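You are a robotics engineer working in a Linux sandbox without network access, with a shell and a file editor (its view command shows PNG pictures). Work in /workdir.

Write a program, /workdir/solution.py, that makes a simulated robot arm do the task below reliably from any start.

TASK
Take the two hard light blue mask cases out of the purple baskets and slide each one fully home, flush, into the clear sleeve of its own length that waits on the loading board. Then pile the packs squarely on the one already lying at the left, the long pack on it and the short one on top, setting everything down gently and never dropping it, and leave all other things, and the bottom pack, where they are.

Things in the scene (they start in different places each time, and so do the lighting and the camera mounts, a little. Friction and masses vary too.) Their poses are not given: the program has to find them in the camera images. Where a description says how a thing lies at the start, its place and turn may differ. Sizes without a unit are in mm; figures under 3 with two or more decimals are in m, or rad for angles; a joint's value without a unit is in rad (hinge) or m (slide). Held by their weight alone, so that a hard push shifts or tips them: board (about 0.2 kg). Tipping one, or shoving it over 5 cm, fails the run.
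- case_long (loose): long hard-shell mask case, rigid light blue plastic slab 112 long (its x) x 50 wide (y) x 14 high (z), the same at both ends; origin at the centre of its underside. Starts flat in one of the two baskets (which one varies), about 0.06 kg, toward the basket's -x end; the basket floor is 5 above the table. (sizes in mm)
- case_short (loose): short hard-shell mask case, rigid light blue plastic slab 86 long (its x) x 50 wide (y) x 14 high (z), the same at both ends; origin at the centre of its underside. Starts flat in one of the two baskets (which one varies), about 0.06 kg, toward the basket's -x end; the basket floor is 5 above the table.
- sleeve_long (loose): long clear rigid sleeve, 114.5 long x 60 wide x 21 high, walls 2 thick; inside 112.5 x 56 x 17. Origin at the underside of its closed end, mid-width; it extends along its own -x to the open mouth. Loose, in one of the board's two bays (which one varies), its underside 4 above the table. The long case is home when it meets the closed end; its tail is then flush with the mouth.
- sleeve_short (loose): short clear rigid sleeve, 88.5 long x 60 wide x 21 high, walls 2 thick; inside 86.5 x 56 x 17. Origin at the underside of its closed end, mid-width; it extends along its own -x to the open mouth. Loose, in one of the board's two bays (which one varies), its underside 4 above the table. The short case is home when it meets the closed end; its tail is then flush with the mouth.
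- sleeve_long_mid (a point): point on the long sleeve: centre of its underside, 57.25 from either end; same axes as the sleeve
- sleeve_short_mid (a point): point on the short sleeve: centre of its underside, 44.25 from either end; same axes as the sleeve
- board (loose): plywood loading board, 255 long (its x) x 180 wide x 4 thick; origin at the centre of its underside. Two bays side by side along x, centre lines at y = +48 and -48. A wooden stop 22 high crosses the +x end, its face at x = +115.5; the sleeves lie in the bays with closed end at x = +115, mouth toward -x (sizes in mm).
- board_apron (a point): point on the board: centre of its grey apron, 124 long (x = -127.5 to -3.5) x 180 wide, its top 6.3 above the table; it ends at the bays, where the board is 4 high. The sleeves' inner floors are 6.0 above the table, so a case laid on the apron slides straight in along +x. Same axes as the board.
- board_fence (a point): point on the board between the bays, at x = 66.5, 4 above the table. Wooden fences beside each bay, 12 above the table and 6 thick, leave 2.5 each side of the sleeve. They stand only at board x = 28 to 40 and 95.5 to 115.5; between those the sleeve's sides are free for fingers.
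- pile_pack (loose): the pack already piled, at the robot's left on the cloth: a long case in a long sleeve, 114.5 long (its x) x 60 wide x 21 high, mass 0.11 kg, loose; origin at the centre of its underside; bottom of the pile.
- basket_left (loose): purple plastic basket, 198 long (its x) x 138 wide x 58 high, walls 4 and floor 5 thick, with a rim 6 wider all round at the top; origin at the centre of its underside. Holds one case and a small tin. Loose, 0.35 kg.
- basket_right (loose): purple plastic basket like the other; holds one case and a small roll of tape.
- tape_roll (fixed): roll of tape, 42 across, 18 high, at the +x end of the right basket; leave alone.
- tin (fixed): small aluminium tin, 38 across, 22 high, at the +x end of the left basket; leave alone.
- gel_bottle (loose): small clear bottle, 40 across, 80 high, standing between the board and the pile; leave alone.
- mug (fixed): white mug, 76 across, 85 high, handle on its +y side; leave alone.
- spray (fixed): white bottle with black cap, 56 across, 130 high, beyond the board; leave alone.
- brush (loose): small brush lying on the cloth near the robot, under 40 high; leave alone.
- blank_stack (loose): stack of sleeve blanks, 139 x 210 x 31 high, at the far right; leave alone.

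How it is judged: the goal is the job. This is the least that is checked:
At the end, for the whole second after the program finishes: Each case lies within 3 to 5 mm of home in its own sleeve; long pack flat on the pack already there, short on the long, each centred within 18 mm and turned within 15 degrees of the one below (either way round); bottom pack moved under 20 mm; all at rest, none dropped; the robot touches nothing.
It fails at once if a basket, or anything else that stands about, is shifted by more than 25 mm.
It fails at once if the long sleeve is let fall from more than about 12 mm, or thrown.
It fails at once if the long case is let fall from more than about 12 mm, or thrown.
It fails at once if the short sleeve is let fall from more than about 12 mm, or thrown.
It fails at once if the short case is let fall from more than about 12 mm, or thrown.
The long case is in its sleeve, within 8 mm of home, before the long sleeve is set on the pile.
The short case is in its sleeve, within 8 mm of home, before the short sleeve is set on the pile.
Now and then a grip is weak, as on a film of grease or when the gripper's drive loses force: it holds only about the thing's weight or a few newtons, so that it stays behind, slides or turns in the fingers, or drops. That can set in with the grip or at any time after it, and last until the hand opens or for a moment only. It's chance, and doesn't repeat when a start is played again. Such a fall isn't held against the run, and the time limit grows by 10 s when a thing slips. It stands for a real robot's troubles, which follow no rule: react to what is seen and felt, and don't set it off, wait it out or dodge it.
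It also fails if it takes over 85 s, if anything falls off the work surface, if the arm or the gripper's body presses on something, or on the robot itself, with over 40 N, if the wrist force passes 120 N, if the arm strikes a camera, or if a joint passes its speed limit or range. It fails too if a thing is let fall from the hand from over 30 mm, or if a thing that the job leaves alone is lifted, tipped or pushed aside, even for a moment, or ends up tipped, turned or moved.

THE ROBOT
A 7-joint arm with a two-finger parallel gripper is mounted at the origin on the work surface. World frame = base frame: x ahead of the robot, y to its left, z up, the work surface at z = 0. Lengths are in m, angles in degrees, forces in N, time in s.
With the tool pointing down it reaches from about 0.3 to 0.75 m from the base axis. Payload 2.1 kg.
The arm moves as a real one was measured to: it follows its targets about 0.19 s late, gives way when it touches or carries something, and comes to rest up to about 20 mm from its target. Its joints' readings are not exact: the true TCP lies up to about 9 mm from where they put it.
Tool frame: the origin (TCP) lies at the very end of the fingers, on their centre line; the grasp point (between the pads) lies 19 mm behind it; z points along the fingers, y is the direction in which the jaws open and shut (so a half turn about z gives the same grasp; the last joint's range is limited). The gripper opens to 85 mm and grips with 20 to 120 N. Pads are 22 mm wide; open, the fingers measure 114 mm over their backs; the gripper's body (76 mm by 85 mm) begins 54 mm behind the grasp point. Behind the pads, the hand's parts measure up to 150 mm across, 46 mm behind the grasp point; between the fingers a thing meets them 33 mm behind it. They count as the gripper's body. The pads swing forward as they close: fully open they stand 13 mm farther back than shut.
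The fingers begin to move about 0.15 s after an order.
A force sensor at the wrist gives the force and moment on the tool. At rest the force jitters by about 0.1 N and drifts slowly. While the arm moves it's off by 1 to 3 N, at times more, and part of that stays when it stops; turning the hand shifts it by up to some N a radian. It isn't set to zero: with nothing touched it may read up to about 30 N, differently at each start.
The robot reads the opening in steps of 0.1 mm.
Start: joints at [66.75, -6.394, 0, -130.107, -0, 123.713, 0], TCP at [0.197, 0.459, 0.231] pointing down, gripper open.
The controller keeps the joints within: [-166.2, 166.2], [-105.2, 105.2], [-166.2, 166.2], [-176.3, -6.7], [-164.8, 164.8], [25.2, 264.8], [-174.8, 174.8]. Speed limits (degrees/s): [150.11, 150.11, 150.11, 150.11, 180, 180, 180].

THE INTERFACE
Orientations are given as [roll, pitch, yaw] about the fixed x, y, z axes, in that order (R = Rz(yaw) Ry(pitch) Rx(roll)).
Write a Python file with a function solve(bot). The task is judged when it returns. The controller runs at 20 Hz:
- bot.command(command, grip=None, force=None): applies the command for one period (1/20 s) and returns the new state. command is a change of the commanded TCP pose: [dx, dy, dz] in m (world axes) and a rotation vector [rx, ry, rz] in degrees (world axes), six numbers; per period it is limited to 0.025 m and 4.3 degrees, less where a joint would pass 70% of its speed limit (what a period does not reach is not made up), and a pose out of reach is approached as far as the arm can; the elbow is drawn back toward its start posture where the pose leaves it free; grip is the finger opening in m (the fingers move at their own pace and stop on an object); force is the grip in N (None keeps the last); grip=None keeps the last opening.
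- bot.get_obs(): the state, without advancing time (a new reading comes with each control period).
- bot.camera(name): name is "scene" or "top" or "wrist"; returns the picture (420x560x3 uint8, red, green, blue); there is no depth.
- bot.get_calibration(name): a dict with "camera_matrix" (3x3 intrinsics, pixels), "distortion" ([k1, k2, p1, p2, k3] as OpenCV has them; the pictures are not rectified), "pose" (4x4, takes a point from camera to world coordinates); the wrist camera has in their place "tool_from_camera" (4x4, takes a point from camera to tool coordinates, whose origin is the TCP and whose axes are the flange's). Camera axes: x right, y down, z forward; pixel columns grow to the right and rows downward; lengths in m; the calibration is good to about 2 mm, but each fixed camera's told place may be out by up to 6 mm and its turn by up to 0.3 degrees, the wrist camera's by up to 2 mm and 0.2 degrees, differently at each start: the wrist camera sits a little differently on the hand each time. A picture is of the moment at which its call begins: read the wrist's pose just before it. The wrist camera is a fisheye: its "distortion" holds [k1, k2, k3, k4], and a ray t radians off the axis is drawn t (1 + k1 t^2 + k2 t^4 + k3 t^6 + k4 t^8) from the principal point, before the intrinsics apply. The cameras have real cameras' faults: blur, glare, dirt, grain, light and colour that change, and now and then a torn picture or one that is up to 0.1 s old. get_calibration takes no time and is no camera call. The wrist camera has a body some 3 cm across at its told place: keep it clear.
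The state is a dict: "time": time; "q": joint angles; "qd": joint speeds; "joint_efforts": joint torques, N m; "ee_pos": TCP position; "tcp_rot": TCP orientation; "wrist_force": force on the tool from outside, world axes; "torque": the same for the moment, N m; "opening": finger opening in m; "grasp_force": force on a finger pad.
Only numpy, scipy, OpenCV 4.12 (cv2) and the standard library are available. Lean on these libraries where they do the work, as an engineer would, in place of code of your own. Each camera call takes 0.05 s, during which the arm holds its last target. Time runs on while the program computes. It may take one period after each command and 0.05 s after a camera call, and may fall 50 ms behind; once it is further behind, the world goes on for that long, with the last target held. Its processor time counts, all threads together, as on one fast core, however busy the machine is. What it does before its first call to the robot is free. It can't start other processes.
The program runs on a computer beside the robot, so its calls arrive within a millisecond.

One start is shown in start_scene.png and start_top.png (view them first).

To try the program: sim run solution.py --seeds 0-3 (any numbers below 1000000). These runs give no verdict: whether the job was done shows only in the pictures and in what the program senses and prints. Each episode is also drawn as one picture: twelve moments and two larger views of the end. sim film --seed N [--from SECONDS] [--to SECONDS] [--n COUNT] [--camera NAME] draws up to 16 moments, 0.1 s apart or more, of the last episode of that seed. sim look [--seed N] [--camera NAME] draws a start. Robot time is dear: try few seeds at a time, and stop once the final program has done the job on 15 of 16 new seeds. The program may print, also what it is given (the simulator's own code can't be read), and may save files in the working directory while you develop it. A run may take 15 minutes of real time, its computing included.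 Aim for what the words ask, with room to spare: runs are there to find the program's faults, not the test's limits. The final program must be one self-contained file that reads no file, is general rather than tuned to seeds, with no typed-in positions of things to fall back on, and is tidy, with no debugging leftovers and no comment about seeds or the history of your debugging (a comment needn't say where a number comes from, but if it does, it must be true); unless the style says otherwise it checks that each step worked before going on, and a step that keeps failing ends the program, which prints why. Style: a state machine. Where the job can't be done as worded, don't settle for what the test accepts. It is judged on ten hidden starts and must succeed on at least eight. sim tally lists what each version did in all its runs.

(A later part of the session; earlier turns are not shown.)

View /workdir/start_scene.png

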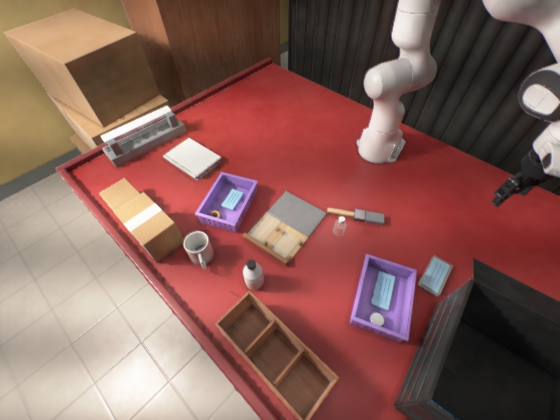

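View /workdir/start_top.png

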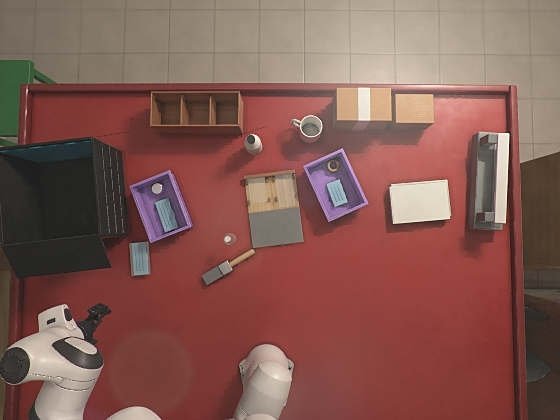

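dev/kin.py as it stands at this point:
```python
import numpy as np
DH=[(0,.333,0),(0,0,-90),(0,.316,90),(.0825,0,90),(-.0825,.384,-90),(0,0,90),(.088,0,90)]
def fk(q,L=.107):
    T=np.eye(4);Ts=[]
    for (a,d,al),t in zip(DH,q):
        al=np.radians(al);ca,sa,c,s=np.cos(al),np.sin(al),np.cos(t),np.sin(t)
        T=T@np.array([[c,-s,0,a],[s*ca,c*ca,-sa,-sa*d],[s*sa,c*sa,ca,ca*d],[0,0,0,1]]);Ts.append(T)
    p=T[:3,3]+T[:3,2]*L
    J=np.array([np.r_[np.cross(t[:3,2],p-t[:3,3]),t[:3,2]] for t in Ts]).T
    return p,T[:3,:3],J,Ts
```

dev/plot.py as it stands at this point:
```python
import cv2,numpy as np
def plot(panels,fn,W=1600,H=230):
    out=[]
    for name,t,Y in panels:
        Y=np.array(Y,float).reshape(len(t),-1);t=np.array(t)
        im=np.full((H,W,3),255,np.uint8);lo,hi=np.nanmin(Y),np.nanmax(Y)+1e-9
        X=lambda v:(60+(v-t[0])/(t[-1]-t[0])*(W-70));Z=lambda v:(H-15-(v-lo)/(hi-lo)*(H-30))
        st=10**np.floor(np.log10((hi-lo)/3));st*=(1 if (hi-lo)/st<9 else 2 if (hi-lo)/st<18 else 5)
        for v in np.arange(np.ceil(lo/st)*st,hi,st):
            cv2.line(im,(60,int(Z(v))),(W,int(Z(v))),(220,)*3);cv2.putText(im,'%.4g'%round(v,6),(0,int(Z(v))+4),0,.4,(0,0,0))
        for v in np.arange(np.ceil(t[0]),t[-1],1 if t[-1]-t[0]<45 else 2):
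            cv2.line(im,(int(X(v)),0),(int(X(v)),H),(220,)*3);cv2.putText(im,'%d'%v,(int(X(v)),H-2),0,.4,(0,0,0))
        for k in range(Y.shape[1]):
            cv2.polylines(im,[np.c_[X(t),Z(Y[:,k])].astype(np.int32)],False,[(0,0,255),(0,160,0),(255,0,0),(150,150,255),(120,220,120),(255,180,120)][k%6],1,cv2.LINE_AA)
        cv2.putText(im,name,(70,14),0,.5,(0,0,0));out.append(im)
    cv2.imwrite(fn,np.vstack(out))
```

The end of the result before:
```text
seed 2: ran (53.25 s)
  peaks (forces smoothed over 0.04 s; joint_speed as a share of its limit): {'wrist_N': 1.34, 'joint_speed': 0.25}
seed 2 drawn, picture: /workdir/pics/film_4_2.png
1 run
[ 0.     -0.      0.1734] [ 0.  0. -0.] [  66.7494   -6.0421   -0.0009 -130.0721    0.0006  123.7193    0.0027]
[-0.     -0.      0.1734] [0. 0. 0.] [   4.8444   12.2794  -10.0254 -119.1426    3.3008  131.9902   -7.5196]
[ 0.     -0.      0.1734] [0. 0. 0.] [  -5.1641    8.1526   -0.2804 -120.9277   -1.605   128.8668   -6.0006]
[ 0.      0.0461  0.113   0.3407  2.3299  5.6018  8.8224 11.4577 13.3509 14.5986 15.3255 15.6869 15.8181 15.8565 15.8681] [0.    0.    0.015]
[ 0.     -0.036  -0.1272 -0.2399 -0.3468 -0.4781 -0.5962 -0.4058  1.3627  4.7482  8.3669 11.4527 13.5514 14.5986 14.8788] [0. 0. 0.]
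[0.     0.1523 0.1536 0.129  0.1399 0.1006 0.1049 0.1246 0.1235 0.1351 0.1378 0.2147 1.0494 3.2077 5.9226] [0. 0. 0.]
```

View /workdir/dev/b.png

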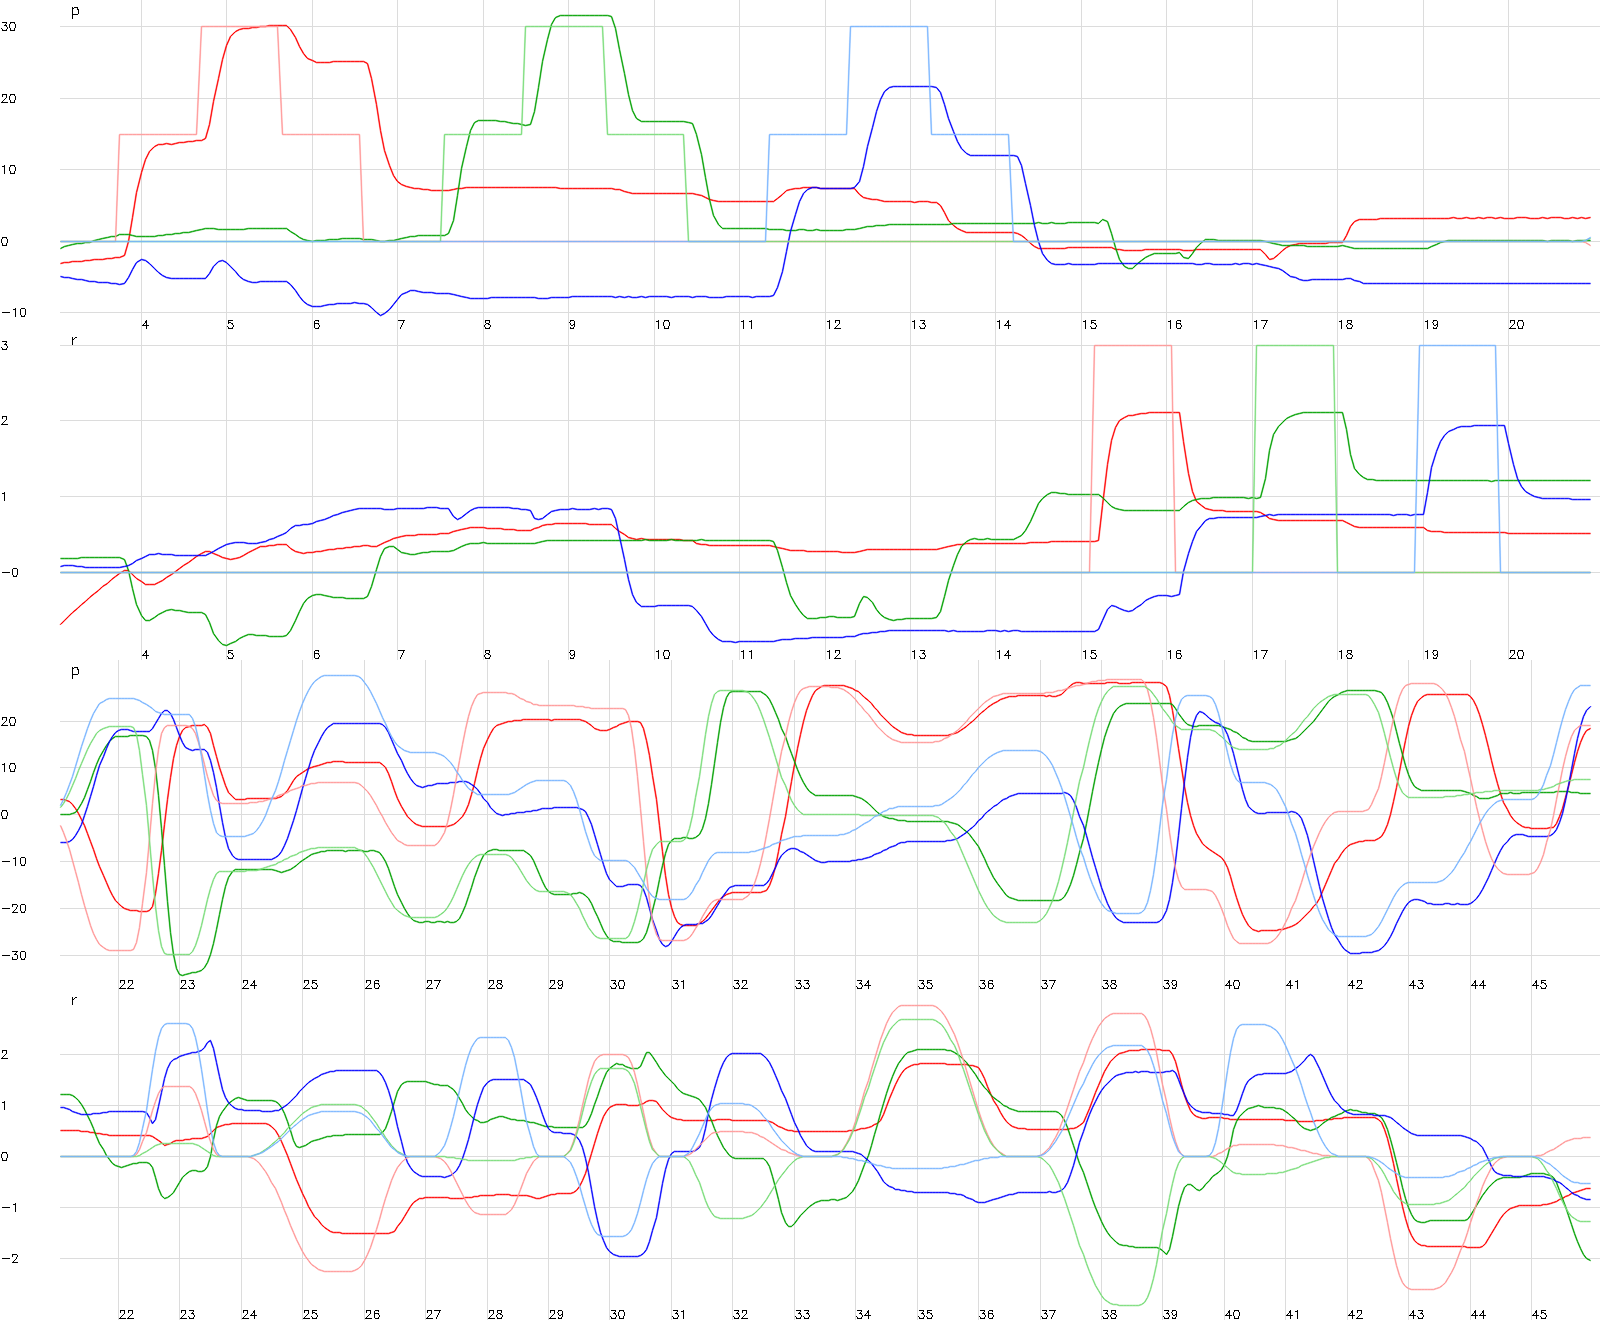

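```bash
cd /workdir/dev; cat > idf.py <<'E'
import numpy as np,pickle,glob
from kin import *;from plot import plot
from scipy.spatial.transform import Rotation as Rot
from scipy.optimize import least_squares
np.set_printoptions(precision=3,suppress=True,linewidth=150)
d=pickle.load(open(glob.glob('id_*.pkl')[0],'rb'));L=d['log']
t=np.array([l[2]['time'] for l in L]);Q=np.array([l[2]['q'] for l in L])
q0=np.radians([66.75,-6.394,0,-130.107,0,123.713,0])
def ik(g):
  q=q0.copy();out=[]
  for P,R,o in L:
    for it in range(3):
        p,r,J,_=fk(q,.2804);e=np.r_[P-p,Rot.from_matrix(R@r.T).as_rotvec()];Ji=np.linalg.pinv(J)
        q=q+Ji@e+(it==0)*g*(np.eye(7)-Ji@J)@(q0-q)
    out.append(q.copy())
  return np.degrees(out)
for g in (0,.005,.01,.02,.05,.1,.2):
    T=ik(g);print(g,np.std((T[:-4]-Q[4:]),0),T[[60,100,200,500],2],Q[[60,100,200,500],2])
T=ik(.02)
plot([('j%d'%(j+1),t[60:],np.c_[Q[60:,j],T[60:,j]]) for j in range(7)],'b.png')
E
python3 idf.py
```

View /workdir/dev/b.png

```text
0 [7.702 1.444 8.001 1.169 3.893 1.17  3.01 ] [-36.336 -35.383 -36.053 -38.329] [-20.909 -10.025  -1.626  -0.28 ]
0.005 [6.752 1.294 7.021 1.162 3.325 1.157 2.642] [-35.979 -34.373 -34.003 -34.912] [-20.909 -10.025  -1.626  -0.28 ]
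0.01 [6.695 1.288 6.961 1.162 3.293 1.155 2.622] [-35.669 -33.632 -33.214 -34.481] [-20.909 -10.025  -1.626  -0.28 ]
0.02 [6.752 1.282 7.012 1.161 3.259 1.152 2.601] [-35.164 -32.676 -32.853 -34.194] [-20.909 -10.025  -1.626  -0.28 ]
0.05 [6.897 1.263 7.145 1.16  3.205 1.149 2.568] [-34.249 -31.592 -32.914 -33.9  ] [-20.909 -10.025  -1.626  -0.28 ]
0.1 [6.995 1.245 7.234 1.159 3.171 1.147 2.548] [-33.659 -31.171 -32.924 -33.923] [-20.909 -10.025  -1.626  -0.28 ]
0.2 [7.057 1.231 7.291 1.159 3.151 1.146 2.535] [-33.418 -30.972 -32.915 -34.002] [-20.909 -10.025  -1.626  -0.28 ]
```

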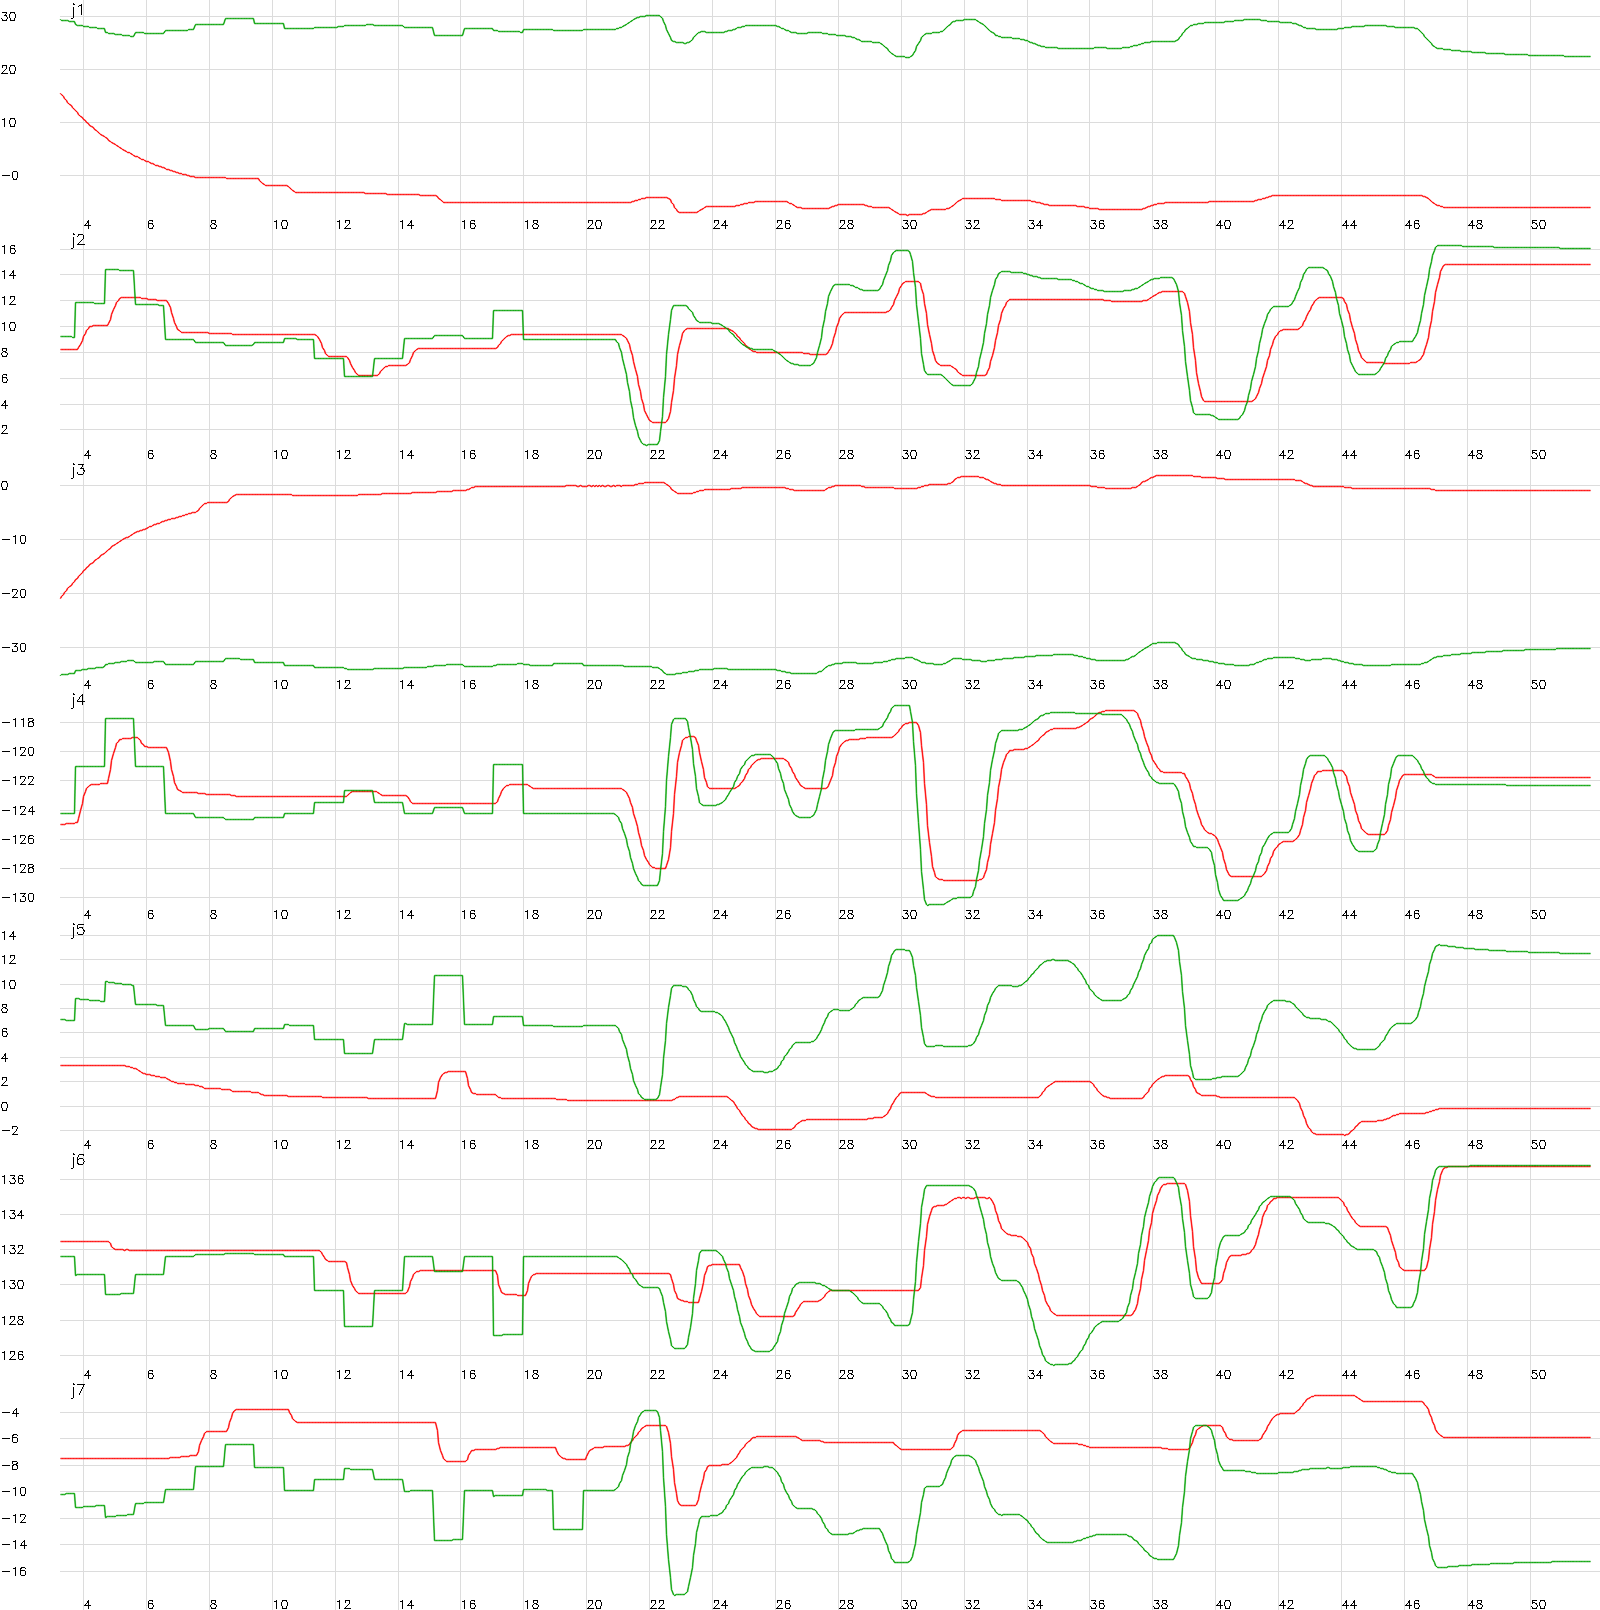

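```bash
cd /workdir/dev; which gcc cc clang; python3 -c "import numba" ; cat > idf.py <<'E'
import numpy as np,pickle,glob
from kin import *;from plot import plot
from scipy.spatial.transform import Rotation as Rot
np.set_printoptions(precision=3,suppress=True,linewidth=170)
d=pickle.load(open(glob.glob('id_*.pkl')[0],'rb'));L=d['log']
t=np.array([l[2]['time'] for l in L]);Q=np.radians([l[2]['q'] for l in L]);V=np.radians([l[2]['qd'] for l in L])
q0=np.radians([66.75,-6.394,0,-130.107,0,123.713,0])
def ik(g,mode):
  q=q0.copy();out=[]
  for P,R,o in L:
    for it in range(3):
        p,r,J,_=fk(q,.2804);e=np.r_[P-p,Rot.from_matrix(R@r.T).as_rotvec()];Ji=np.linalg.pinv(J)
        w=(q0-q)*mode
        q=q+Ji@e+(it==0)*g*(np.eye(7)-Ji@J)@w
    out.append(q.copy())
  return np.array(out)
if __name__=='__main__':
 for mode in ([0,0,1,0,0,0,0],[0,1,1,1,1,1,0]):
  for g in (.03,.04,.05,.06):
    T=ik(g,np.array(mode));print(g,np.degrees(np.std((T[:-4]-Q[4:]),0)),np.degrees(T[[20,40,60,100,200,500],2]))
 print(np.degrees(Q[[24,44,64,104,204,504],2]))
 T=ik(.045,np.array([0,0,1,0,0,0,0]))
 A=np.gradient(V,.05,axis=0)
 for L_ in (.107,.2804):
  Js=np.array([fk(q,L_)[2] for q in Q])
  for dl in (1.5,2,2.5):
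   Td=np.array([np.interp(np.arange(len(t))-dl,np.arange(len(t)),T[:,j]) for j in range(7)]).T
   E=Td-Q;X=np.einsum('nij,nj->ni',Js,E);XV=np.einsum('nij,nj->ni',Js,V)
   for j in range(7):
    k=(abs(V[:,j])>.01)&(t>21)
    F=np.c_[E[:,j],(Js[:,:3,j]*X[:,:3]).sum(1),(Js[:,3:,j]*X[:,3:]).sum(1),V[:,j],(Js[:,:3,j]*XV[:,:3]).sum(1),np.ones(len(t)),A[:,j]][k];y=np.sign(V[k,j])
    c=np.linalg.lstsq(F,y,rcond=None)[0];print(L_,dl,j+1,k.sum(),c,np.std(F@c-y))
E
python3 idf.py
```

```text
0.03 [0.804 0.966 0.76  1.142 0.82  1.14  1.166] [-11.24  -28.205 -21.628 -11.714  -2.545  -0.201]
0.04 [0.663 0.958 0.59  1.142 0.857 1.138 1.192] [-10.984 -26.14  -18.197  -8.047  -1.061  -0.078]
0.05 [1.261 0.952 1.248 1.141 0.91  1.137 1.22 ] [-10.737 -24.252 -15.32   -5.521  -0.473  -0.004]
0.06 [1.77  0.949 1.784 1.141 0.96  1.136 1.243] [-10.497 -22.524 -12.907  -3.782  -0.25    0.051]
0.03 [0.585 0.964 0.514 1.142 0.824 1.14  1.17 ] [-11.141 -27.759 -20.863 -10.588  -2.05   -0.177]
0.04 [0.801 0.956 0.756 1.141 0.869 1.138 1.198] [-10.856 -25.611 -17.38   -7.063  -0.808  -0.084]
0.05 [1.425 0.951 1.426 1.141 0.923 1.137 1.224] [-10.582 -23.664 -14.495  -4.705  -0.354  -0.033]
0.06 [1.918 0.949 1.943 1.141 0.971 1.136 1.246] [-10.317 -21.895 -12.103  -3.129  -0.199  -0.002]
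[-11.955 -26.726 -19.468  -9.353  -1.628  -0.269]
0.107 1.5 1 175 [ 31.205 491.125  11.734  -4.882 -32.845   0.092  -2.521] 0.16616537818854699
0.107 1.5 2 214 [ 43.288 162.208   1.356  -8.315  -5.7     1.252  -1.044] 0.223281978153741
0.107 1.5 3 156 [ 48.91  349.913  16.831  -9.576 -11.83    0.029  -1.679] 0.35993058890618035
0.107 1.5 4 279 [ 35.631 259.225  10.014  -6.604 -16.106  -0.285  -0.532] 0.16725176316543403
0.107 1.5 5 144 [  50.444 1287.735   17.021   -4.972 -130.32    -0.193   -0.002] 0.05082851318928559
0.107 1.5 6 194 [ 38.807 595.013   8.775  -3.488 -64.64    0.044   0.025] 0.04561315062539593
0.107 1.5 7 149 [31.184  0.    19.046 -3.502 -0.    -0.122 -0.098] 0.08846932399174666
0.107 2 1 175 [ 33.942 556.941  13.238  -7.494 -27.101   0.098  -2.259] 0.15353084787298404
0.107 2 2 214 [ 45.002 185.681   1.678  -8.258  -4.319   1.355  -0.865] 0.23976290783752072
0.107 2 3 156 [ 48.099 391.834  18.542  -6.86  -12.362   0.037  -1.21 ] 0.3607978002286457
0.107 2 4 279 [ 35.833 298.975  10.437  -6.191 -14.71   -0.353  -0.321] 0.15253962947692853
0.107 2 5 144 [  50.558 1338.539   17.639   -3.537 -116.467   -0.193    0.139] 0.0483084698440919
0.107 2 6 194 [ 38.824 622.868  10.433  -2.774 -57.53    0.034   0.087] 0.03606281191742137
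0.107 2 7 149 [30.143 -0.    22.128 -2.748 -0.    -0.13   0.015] 0.08554874159094876
0.107 2.5 1 175 [ 36.358 601.376  14.539  -9.059 -16.407   0.102  -1.887] 0.16028040706630084
0.107 2.5 2 214 [ 45.456 198.123   1.364  -7.491  -1.591   1.4    -0.642] 0.26836552193781493
0.107 2.5 3 156 [ 47.771 444.056  20.769  -4.373 -10.574   0.046  -0.819] 0.35442281297479983
0.107 2.5 4 279 [ 34.966 328.325  10.525  -5.26  -10.423  -0.405  -0.115] 0.15687786261661626
0.107 2.5 5 144 [  50.43  1390.006   18.866   -1.896 -102.914   -0.194    0.243] 0.04596093125988488
0.107 2.5 6 194 [ 38.557 643.191  12.03   -1.869 -47.253   0.025   0.137] 0.043630163463929436
0.107 2.5 7 149 [28.2   -0.    26.612 -1.695 -0.    -0.142  0.118] 0.08509170851261931
0.2804 1.5 1 175 [ 55.205 372.136   7.37   15.262 -59.153   0.006  -2.01 ] 0.3152215105152821
0.2804 1.5 2 214 [ 52.042 137.752  -4.204  -8.584  -4.848   1.251  -1.045] 0.22560881683222356
0.2804 1.5 3 156 [ 27.363 190.694   6.593  -7.555  11.516  -0.039  -0.558] 0.4321615839082802
0.2804 1.5 4 279 [ 22.17  274.026 -16.759  -6.283 -13.434  -0.255  -0.527] 0.17023435310280066
0.2804 1.5 5 144 [ 46.987 203.213  16.44   -4.692 -20.204  -0.193   0.001] 0.052581869434652644
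0.2804 1.5 6 194 [ 27.033 173.223  14.233  -2.356 -20.877   0.1    -0.011] 0.06839292460287018
0.2804 1.5 7 149 [31.184 -0.    19.046 -3.502  0.    -0.122 -0.098] 0.08846932399174666
0.2804 2 1 175 [ 59.832 400.354   6.283  14.268 -53.851  -0.001  -1.727] 0.3300989509956577
0.2804 2 2 214 [ 55.041 156.05   -4.766  -8.449  -3.515   1.349  -0.863] 0.24234000761491986
0.2804 2 3 156 [ 26.521 203.087   6.815  -6.032  12.609  -0.036  -0.251] 0.4338108553168823
0.2804 2 4 279 [ 20.677 310.255 -20.599  -6.034 -11.237  -0.306  -0.317] 0.16207916191687444
0.2804 2 5 144 [ 46.944 213.806  17.008  -3.29  -18.099  -0.193   0.145] 0.04985980754681711
0.2804 2 6 194 [ 26.009 186.466  16.866  -1.76  -19.714   0.087   0.06 ] 0.055474593196570554
0.2804 2 7 149 [30.143  0.    22.128 -2.748  0.    -0.13   0.015] 0.08554874159094876
0.2804 2.5 1 175 [ 63.231 407.588   4.204  13.165 -43.307  -0.008  -1.378] 0.3471345498817078
0.2804 2.5 2 214 [ 56.18  165.377  -5.654  -7.529  -1.179   1.39   -0.637] 0.2707507650152826
0.2804 2.5 3 156 [ 25.982 220.338   6.79   -4.655  14.497  -0.033  -0.011] 0.4317313205532622
0.2804 2.5 4 279 [ 17.979 340.488 -24.62   -5.254  -7.22   -0.352  -0.113] 0.16930589430452772
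0.2804 2.5 5 144 [ 46.661 225.432  18.128  -1.672 -15.963  -0.193   0.25 ] 0.04724868385725665
0.2804 2.5 6 194 [ 24.688 195.546  19.689  -1.021 -16.957   0.07    0.117] 0.05442243536312281
0.2804 2.5 7 149 [28.2   -0.    26.612 -1.695  0.    -0.142  0.118] 0.08509170851261932
which: no gcc in (/usr/local/sbin:/usr/local/bin:/usr/sbin:/usr/bin:/sbin:/bin)
which: no cc in (/usr/local/sbin:/usr/local/bin:/usr/sbin:/usr/bin:/sbin:/bin)
which: no clang in (/usr/local/sbin:/usr/local/bin:/usr/sbin:/usr/bin:/sbin:/bin)
Traceback (most recent call last):
  File "<string>", line 1, in <module>
    import numba
ModuleNotFoundError: No module named 'numba'
```

```bash
cd /workdir/dev; cat > sur.py <<'E'
import numpy as np,pickle,glob
from kin import *
from scipy.spatial.transform import Rotation as Rot
MS=[4.97,.647,3.23,3.59,1.23,1.67,.735];COM=np.array([(.0039,.0021,-.0476),(-.0031,-.0287,.0035),(.0275,.0393,-.0665),(-.0532,.1044,.0275),(-.012,.041,-.0384),(.0601,-.0141,-.0105),(.0105,-.0043,.0616)])
IN=[.01,.015,.028,.025,.025,.004,.008]
def dyn(q):
    p,R,J,Ts=fk(q);M=np.zeros((7,7))
    for i,m,c,I in list(zip(range(7),MS,COM,IN))+[(6,1.1,np.array([0,0,.16]),.003)]:
        x=Ts[i][:3,3]+Ts[i][:3,:3]@c;Jv=np.zeros((3,7));Jw=np.zeros((3,7))
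        for k in range(i+1):Jw[:,k]=Ts[k][:3,2];Jv[:,k]=np.cross(Jw[:,k],x-Ts[k][:3,3])
        M+=m*Jv.T@Jv+I*Jw.T@Jw
    return J,M
# Kq7 Kx6 Dq7 Dx2 f7 arm2 lag
P0=np.array([40,30,50,25,35,25,10, 400,400,400,15,15,15, 4,6,5,5,3,2,1, 37,2, 1.2,.7,.8,.7,.7,.6,.35, .2,.1,.03],float)
def period(q,v,qf,qt,J,M,P,c,n=5):
    dt=.05/n;D=lambda a:a[:,:,None]*np.eye(a.shape[1])
    K=D(P[:,:7])+J.T@D(P[:,7:13])@J
    B=D(P[:,13:20])+J.T@D(np.repeat(P[:,20:22],3,1))@J
    f=P[:,22:29];Mm=M+D(np.repeat(P[:,29:31],[4,3],1))
    A=Mm+dt*B+dt*dt*K*.5;dg=np.einsum('nii->ni',A)
    for s in range(n):
        qf=qf+(qt[s]-qf)*(1-np.exp(-dt/P[:,31:32]))
        b=np.einsum('nij,nj->ni',Mm,v)+dt*(np.einsum('nij,nj->ni',K,qf-q)+c)
        for it in range(4):
            for j in range(7):
                r=b[:,j]-(A[:,j]*v).sum(1)+dg[:,j]*v[:,j]
                v=v.copy();v[:,j]=np.sign(r)*np.maximum(abs(r)-dt*f[:,j],0)/dg[:,j]
        q=q+v*dt
    return q,v,qf
if __name__=='__main__':
    import idf
    np.set_printoptions(precision=3,suppress=True,linewidth=170)
    T=idf.ik(.035,np.array([0,0,1,0,0,0,0]));Q=idf.Q;N=930
    JM=[dyn(q) for q in Q[:N]];JT=np.array([fk(q,.2804)[2] for q in Q[:N]])
    def sim(X):
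        P=np.exp(X[:,:32]);c=X[:,32:];n=len(X);q=np.tile(Q[0],(n,1));v=q*0;qf=np.tile(T[0],(n,1));out=[]
        for i in range(1,N):
            q,v,qf=period(q,v,qf,[T[max(i-1,0)]]*5,*JM[i],P,c);out.append(q)
        e=np.array(out)-Q[1:N,None]
        ec=np.einsum('tij,tnj->nti',JT[1:],e)*np.array([1e3]*3+[57.3*3]*3)
        return ec
    x0=np.r_[np.log(P0),0,.8,0,-.2,0,0,0];x=x0.copy()
    def res(X):
        e=sim(X);return np.c_[e.reshape(len(X),-1),(X-x0)*5],e
    for it in range(8):
        r,e=res(np.vstack([x,x+.02*np.eye(39)]));Jc=(r[1:]-r[0]).T/.02
        print(it,e[0].std(0),flush=True)
        C=np.array([x-np.linalg.solve(Jc.T@Jc+l*np.eye(39),Jc.T@r[0]) for l in (1,30,300,3000,3e4)])
        x=C[(res(C)[0]**2).sum(1).argmin()]
    print(np.exp(x[:32]),x[32:]);np.save('sur.npy',x)
E
time python3 sur.py
```

```text
0 [1.995 1.111 1.479 0.227 0.654 0.629]
1 [0.281 0.392 0.426 0.128 0.122 0.127]
2 [0.246 0.322 0.315 0.108 0.087 0.122]
3 [0.232 0.317 0.303 0.109 0.09  0.114]
4 [0.231 0.317 0.303 0.109 0.091 0.114]
5 [0.23  0.317 0.303 0.109 0.091 0.114]
6 [0.23  0.317 0.303 0.109 0.091 0.114]
7 [0.23  0.317 0.303 0.109 0.091 0.114]
[ 36.764  24.283  49.59   20.903  33.651  27.08   10.182 393.451 377.426 359.998  16.384  15.114  14.517   5.563   5.687   5.505   4.923   2.483   2.136   0.907  32.332
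   1.961   0.722   0.959   0.653   0.812   0.712   0.838   0.439   0.117   0.074   0.041] [ 0.1    1.626 -0.007 -0.541 -0.117  0.02  -0.062]

real	0m35.729s
user	0m36.113s
sys	0m0.116s
```

```bash
cd /workdir/dev; cat > arm.py <<'E'
import numpy as np
from scipy.spatial.transform import Rotation as Rot
DT = 0.05
# Kinematics (modified DH: a, d, alpha) and the fitted response of the arm to its targets.
DH = [(0, .333, 0), (0, 0, -90), (0, .316, 90), (.0825, 0, 90), (-.0825, .384, -90), (0, 0, 90), (.088, 0, 90)]
FLANGE, TOOL = .107, .1734
JOINT_K = np.diag([37., 25, 50, 21, 34, 27, 10])
FLANGE_K = np.diag([390., 380, 360, 15, 15, 15])
JOINT_B = np.diag([5.6, 5.7, 5.5, 4.9, 2.5, 2.1, .9])
FLANGE_B = np.diag([32., 32, 32, 2, 2, 2])
FRICTION = np.array([.72, .96, .65, .81, .71, .84, .44])
G=dict(kp=.3,ki=.08,lam=3.,w0=.01,fc=.85,sag=3.,pred=.1)

def arm_model(q):
    T = np.eye(4)
    origins, axes = [], []
    for (a, d, alpha), t in zip(DH, q):
        ca, sa, c, s = np.cos(np.radians(alpha)), np.sin(np.radians(alpha)), np.cos(t), np.sin(t)
        T = T @ np.array([[c, -s, 0, a], [s * ca, c * ca, -sa, -sa * d], [s * sa, c * sa, ca, ca * d], [0, 0, 0, 1]])
        origins.append(T[:3, 3])
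        axes.append(T[:3, 2])
    origins, axes = np.array(origins), np.array(axes)

    def jacobian(point, joints=7):
        J = np.vstack([np.cross(axes, point - origins).T, axes.T])
        J[:, joints:] = 0
        return J

    flange = origins[6] + FLANGE * axes[6]
    Jf, Jt = jacobian(flange), jacobian(flange + TOOL * axes[6])
    Je, Jw = jacobian(origins[3], 3)[:3], jacobian(origins[4], 4)[:3]
    M = .12 * np.eye(7) + 6 * Je.T @ Je + 3.3 * Jw.T @ Jw + 2 * Jf[:3].T @ Jf[:3]
    return Jt, JOINT_K + Jf.T @ FLANGE_K @ Jf, JOINT_B + Jf.T @ FLANGE_B @ Jf, M

DOWN = Rot.from_euler("x", np.pi)
def to_rot(x):
    return Rot.from_rotvec([x[3], x[4], 0]) * Rot.from_euler("z", x[5]) * DOWN

def read_pose(obs):
    R = Rot.from_euler("xyz", obs["tcp_rot"], degrees=True).as_matrix()
    return np.r_[obs["ee_pos"], R[1, 2], -R[0, 2], np.arctan2(R[1, 0], R[0, 0])]

class Arm:
    def __init__(self, bot):
        self.bot = bot
        self.obs = bot.get_obs()
        self.pose = read_pose(self.obs)
        self.sent = np.r_[.197,.459,.231,0,0,np.radians(66.75)]
        self.refs = [self.pose.copy()] * 5
        self.trim = np.zeros(7)
        self.grip=None
    def step(self, ref):
        r = self.refs = [np.array(ref, float)] + self.refs[:4]
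        q = np.radians(self.obs["q"]); qd=np.radians(self.obs["qd"])
        J, K, B, M = arm_model(q)
        Ji = np.linalg.pinv(J)
        null = np.eye(7) - Ji @ J
        error = r[4] - self.pose
        ahead = error + G['pred']*((r[2]-r[4])/(2*DT) - J@qd)
        speed = Ji @ (r[0] - r[2]) / (2 * DT)
        accel = Ji @ (r[0] - 2 * r[1] + r[2]) / DT ** 2
        wanted = speed + G['lam'] * Ji @ ahead - .7 * null[:, 2] * q[2]
        self.trim += G['ki'] * K @ Ji @ np.clip(error, -CL, CL)
        torque = M @ accel + B @ speed + G['fc'] * FRICTION * np.tanh(wanted / G['w0']) + G['sag'] * J[2] + self.trim
        target = r[1] + G['kp'] * ahead + J @ np.linalg.solve(K, torque)
        delta = target - self.sent
        delta[:3] /= max(1, np.linalg.norm(delta[:3]) / .024)
        delta[3:] /= max(1, np.linalg.norm(delta[3:]) / .07)
        turn = (to_rot(self.sent + delta) * to_rot(self.sent).inv()).as_rotvec(degrees=True)
        self.sent = self.sent + delta
        self.obs = self.bot.command([*delta[:3], *turn],self.grip)
        self.pose = read_pose(self.obs)
CL=np.array([.003]*3+[.015]*3)
E
cat > tune.py <<'E'
import numpy as np,sys
from arm import *
import arm,sur
from kin import fk
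from plot import plot
X=np.load('sur.npy')
class Fake:
    def __init__(s,seed):
        g=np.random.default_rng(seed);s.P=np.exp(X[None,:32]).copy();s.P[0,22:29]*=g.uniform(.7,1.3,7);s.sag=g.uniform(1.5,5)
        s.qt=np.radians([66.75,-6.394,0,-130.107,0,123.713,0]);s.q=s.qt[None].copy();s.v=s.q*0;s.qf=s.q.copy();s.p,s.R,_,_=fk(s.qt,.2804);s.t=0
    def get_obs(s):
        p,R,_,_=fk(s.q[0],.2804)
        return dict(time=s.t,q=np.degrees(s.q[0]),qd=np.degrees(s.v[0])+np.random.randn(7)*.1,ee_pos=p,tcp_rot=Rot.from_matrix(R).as_euler('xyz',degrees=True))
    def command(s,c,grip=None,force=None):
        old=s.qt;s.p=s.p+c[:3];s.R=Rot.from_rotvec(c[3:],degrees=True).as_matrix()@s.R;q=old
        for it in range(2):
            p,r,J,_=fk(q,.2804);e=np.r_[s.p-p,Rot.from_matrix(s.R@r.T).as_rotvec()];Ji=np.linalg.pinv(J)
            q=q+Ji@e-(it==0)*.035*(np.eye(7)-Ji@J)[:,2]*q[2]
        s.qt=q;J,M=sur.dyn(s.q[0])
        s.q,s.v,s.qf=sur.period(s.q,s.v,s.qf,[old]*5,J,M,s.P,-s.sag*J[2]);s.t+=.05
        return s.get_obs()
WP=[([.6,.22,.12,0,0,.3],2,.5,0),([.595,.226,.12,0,0,.25],.4,.3,1),([.595,.226,.01,0,0,.25],1.2,.5,1),([.595,.226,.11,0,0,.25],.9,0,0),([.5,-.1,.11,0,0,-.1],1.7,0,0),([.5,-.1,.025,0,0,-.1],1,.4,1),([.502,-.102,.01,0,0,-.11],.8,.3,1),([.55,-.107,.01,0,0,-.11],1.5,.3,1),([.48,-.1,.01,0,0,-.11],.9,.3,1),([.56,-.108,.01,0,0,-.11],2,.4,1)]
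def run(seed,show=False):
    np.random.seed(seed);a=Arm(Fake(seed));E=[];W=[]
    for x,T,h,w in WP:
        x0=a.refs[0];n=int(T*20)
        for k in range(1,n+1+int(h*20)):
            u=min(1,k/n);a.step(x0+(np.array(x)-x0)*u**3*(10-15*u+6*u*u));E.append(a.refs[3]-a.pose);W.append(w*(.4+(k>n))+.1)
    E=np.array(E)*([1e3]*3+[57.3]*3);W=np.array(W)
    if show:
        t=np.arange(len(E))*.05;return [('p',t,E[:,:3].clip(-4,4)),('r',t,E[:,3:].clip(-1,1))]
    return np.sqrt((((E*[1,1,1,2,2,2])**2).sum(1)*W**2).sum()/(W**2).sum())
def cost(g):
    arm.G.update(g);return np.mean([run(s) for s in range(4)])
if __name__=='__main__':
    from multiprocessing import Pool
    g=dict(G);best=cost(g);print(best);rng=np.random.default_rng(0)
    with Pool(4) as p:
        for it in range(14):
            C=[{k:v*np.exp(rng.normal()*.3*(k!='sag')) for k,v in g.items()} for _ in range(8)]
            c=p.map(cost,C)
            if min(c)<best:best=min(c);g=C[int(np.argmin(c))];print(best,{k:round(float(v),3) for k,v in g.items()},flush=True)
    arm.G.update(g);plot(run(0,1)+run(5,1)+run(6,1),'b.png')
E
time OMP_NUM_THREADS=1 python3 tune.py
```

View /workdir/dev/b.png

```text
2.2347047662813577
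2.0323714197026317 {'kp': 0.452, 'ki': 0.066, 'lam': 3.334, 'w0': 0.013, 'fc': 0.874, 'sag': 3.0, 'pred': 0.076}
1.7947294090350614 {'kp': 0.725, 'ki': 0.058, 'lam': 2.674, 'w0': 0.014, 'fc': 1.191, 'sag': 3.0, 'pred': 0.064}
1.6791763539517428 {'kp': 1.028, 'ki': 0.073, 'lam': 3.444, 'w0': 0.014, 'fc': 0.777, 'sag': 3.0, 'pred': 0.051}
1.45093277043951 {'kp': 1.685, 'ki': 0.096, 'lam': 4.743, 'w0': 0.015, 'fc': 1.022, 'sag': 3.0, 'pred': 0.061}
1.4347522507017605 {'kp': 1.451, 'ki': 0.144, 'lam': 6.407, 'w0': 0.014, 'fc': 0.887, 'sag': 3.0, 'pred': 0.049}
1.4259999245528718 {'kp': 1.042, 'ki': 0.158, 'lam': 8.539, 'w0': 0.014, 'fc': 1.006, 'sag': 3.0, 'pred': 0.05}
1.3875946846656217 {'kp': 1.036, 'ki': 0.116, 'lam': 5.414, 'w0': 0.008, 'fc': 1.021, 'sag': 3.0, 'pred': 0.033}

real	3m35.489s
user	13m14.185s
sys	0m0.227s
```

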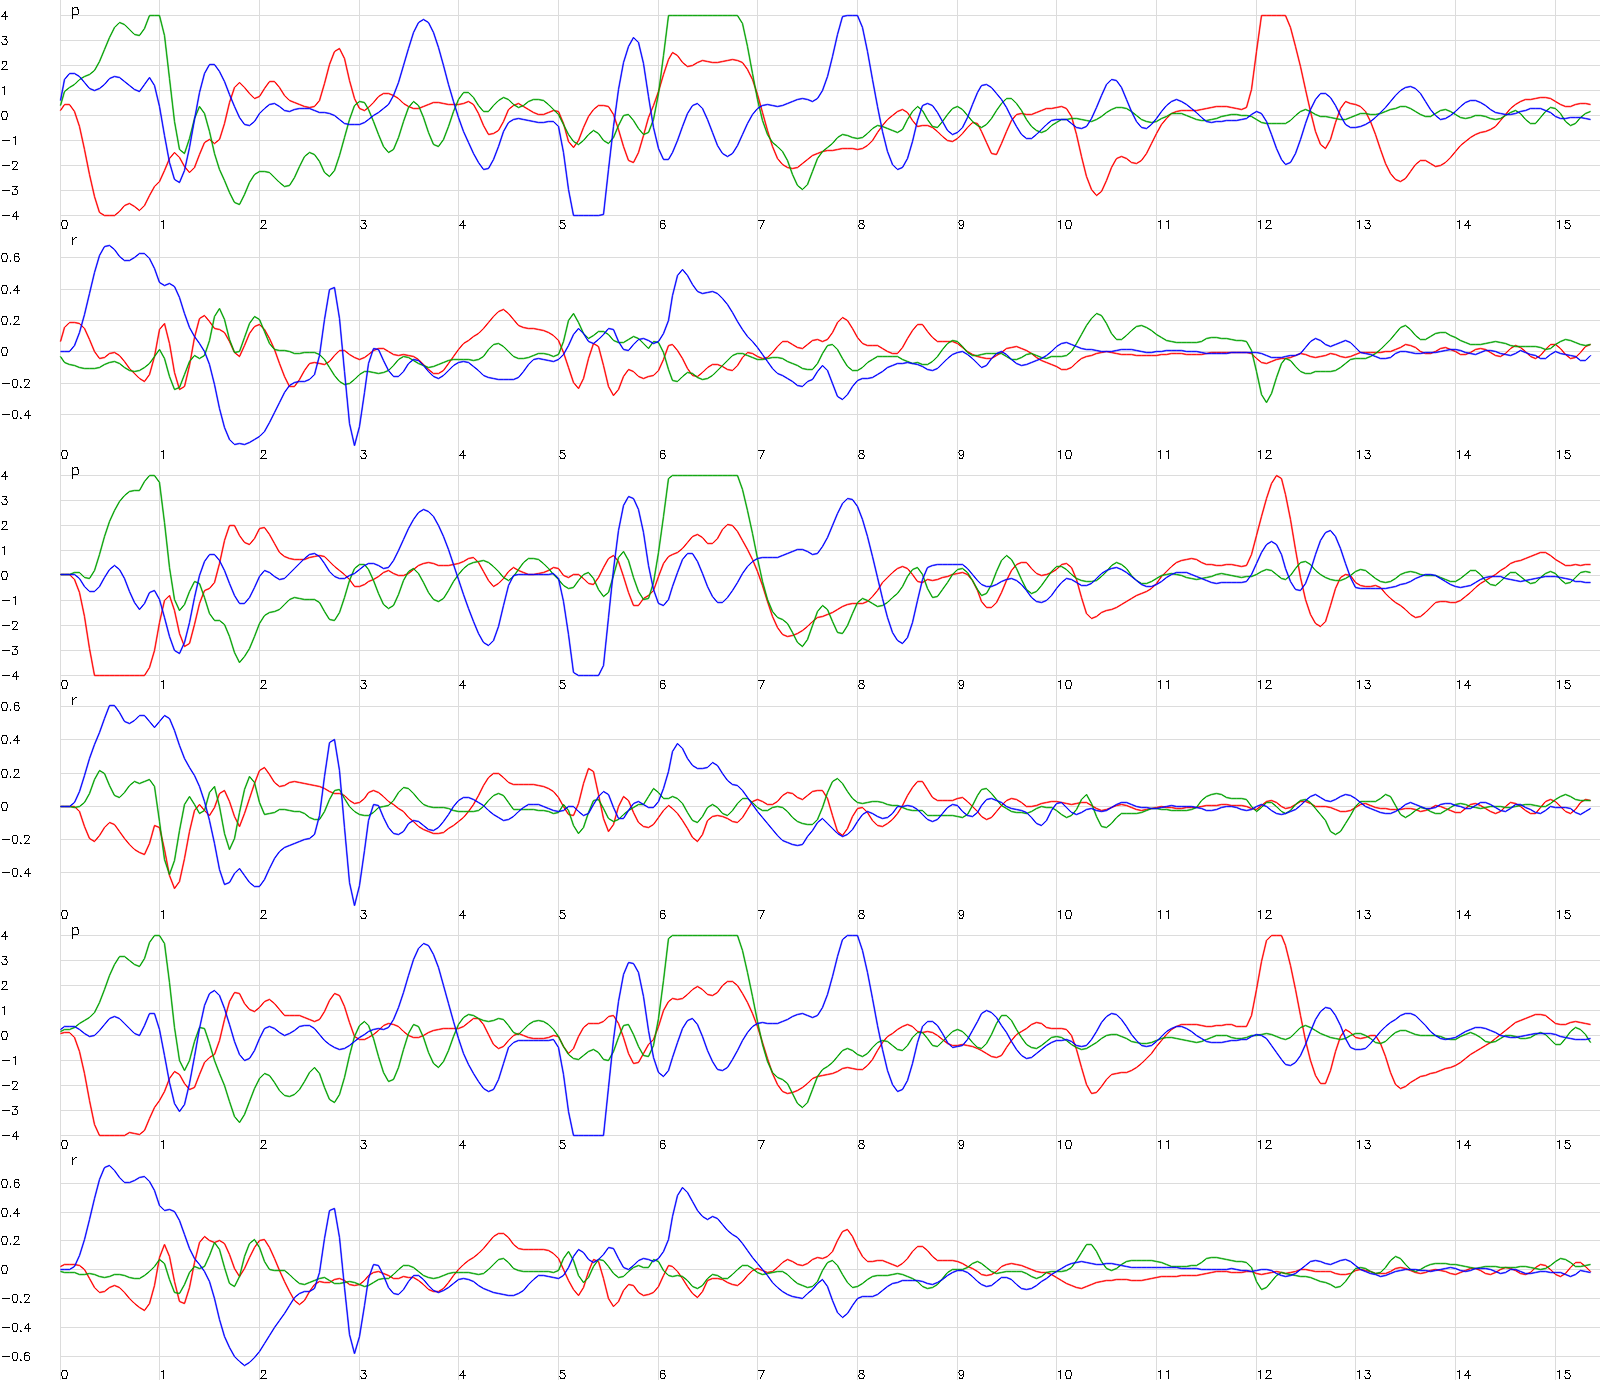

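```bash
cd /workdir/dev; sed -i 's/error = r\[4\] - self.pose/error = .7 * r[3] + .3 * r[4] - self.pose/; s/^G=.*/G=dict(kp=.9,ki=.1,lam=4.,w0=.012,fc=.9,sag=3.,pred=.06)/' arm.py; sed -i 's/E.append(a.refs\[3\]-a.pose)/E.append(.7*a.refs[2]+.3*a.refs[3]-a.pose)/; s/range(14)/range(8)/' tune.py; OMP_NUM_THREADS=1 python3 tune.py
```

View /workdir/dev/b.png

```text
0.960315146746374
0.8560130562884924 {'kp': 1.335, 'ki': 0.111, 'lam': 2.784, 'w0': 0.012, 'fc': 1.096, 'sag': 3.0, 'pred': 0.068}
0.8278624525640706 {'kp': 1.292, 'ki': 0.087, 'lam': 3.849, 'w0': 0.011, 'fc': 1.124, 'sag': 3.0, 'pred': 0.058}
0.8109997586707335 {'kp': 1.235, 'ki': 0.056, 'lam': 5.241, 'w0': 0.006, 'fc': 1.046, 'sag': 3.0, 'pred': 0.042}
```

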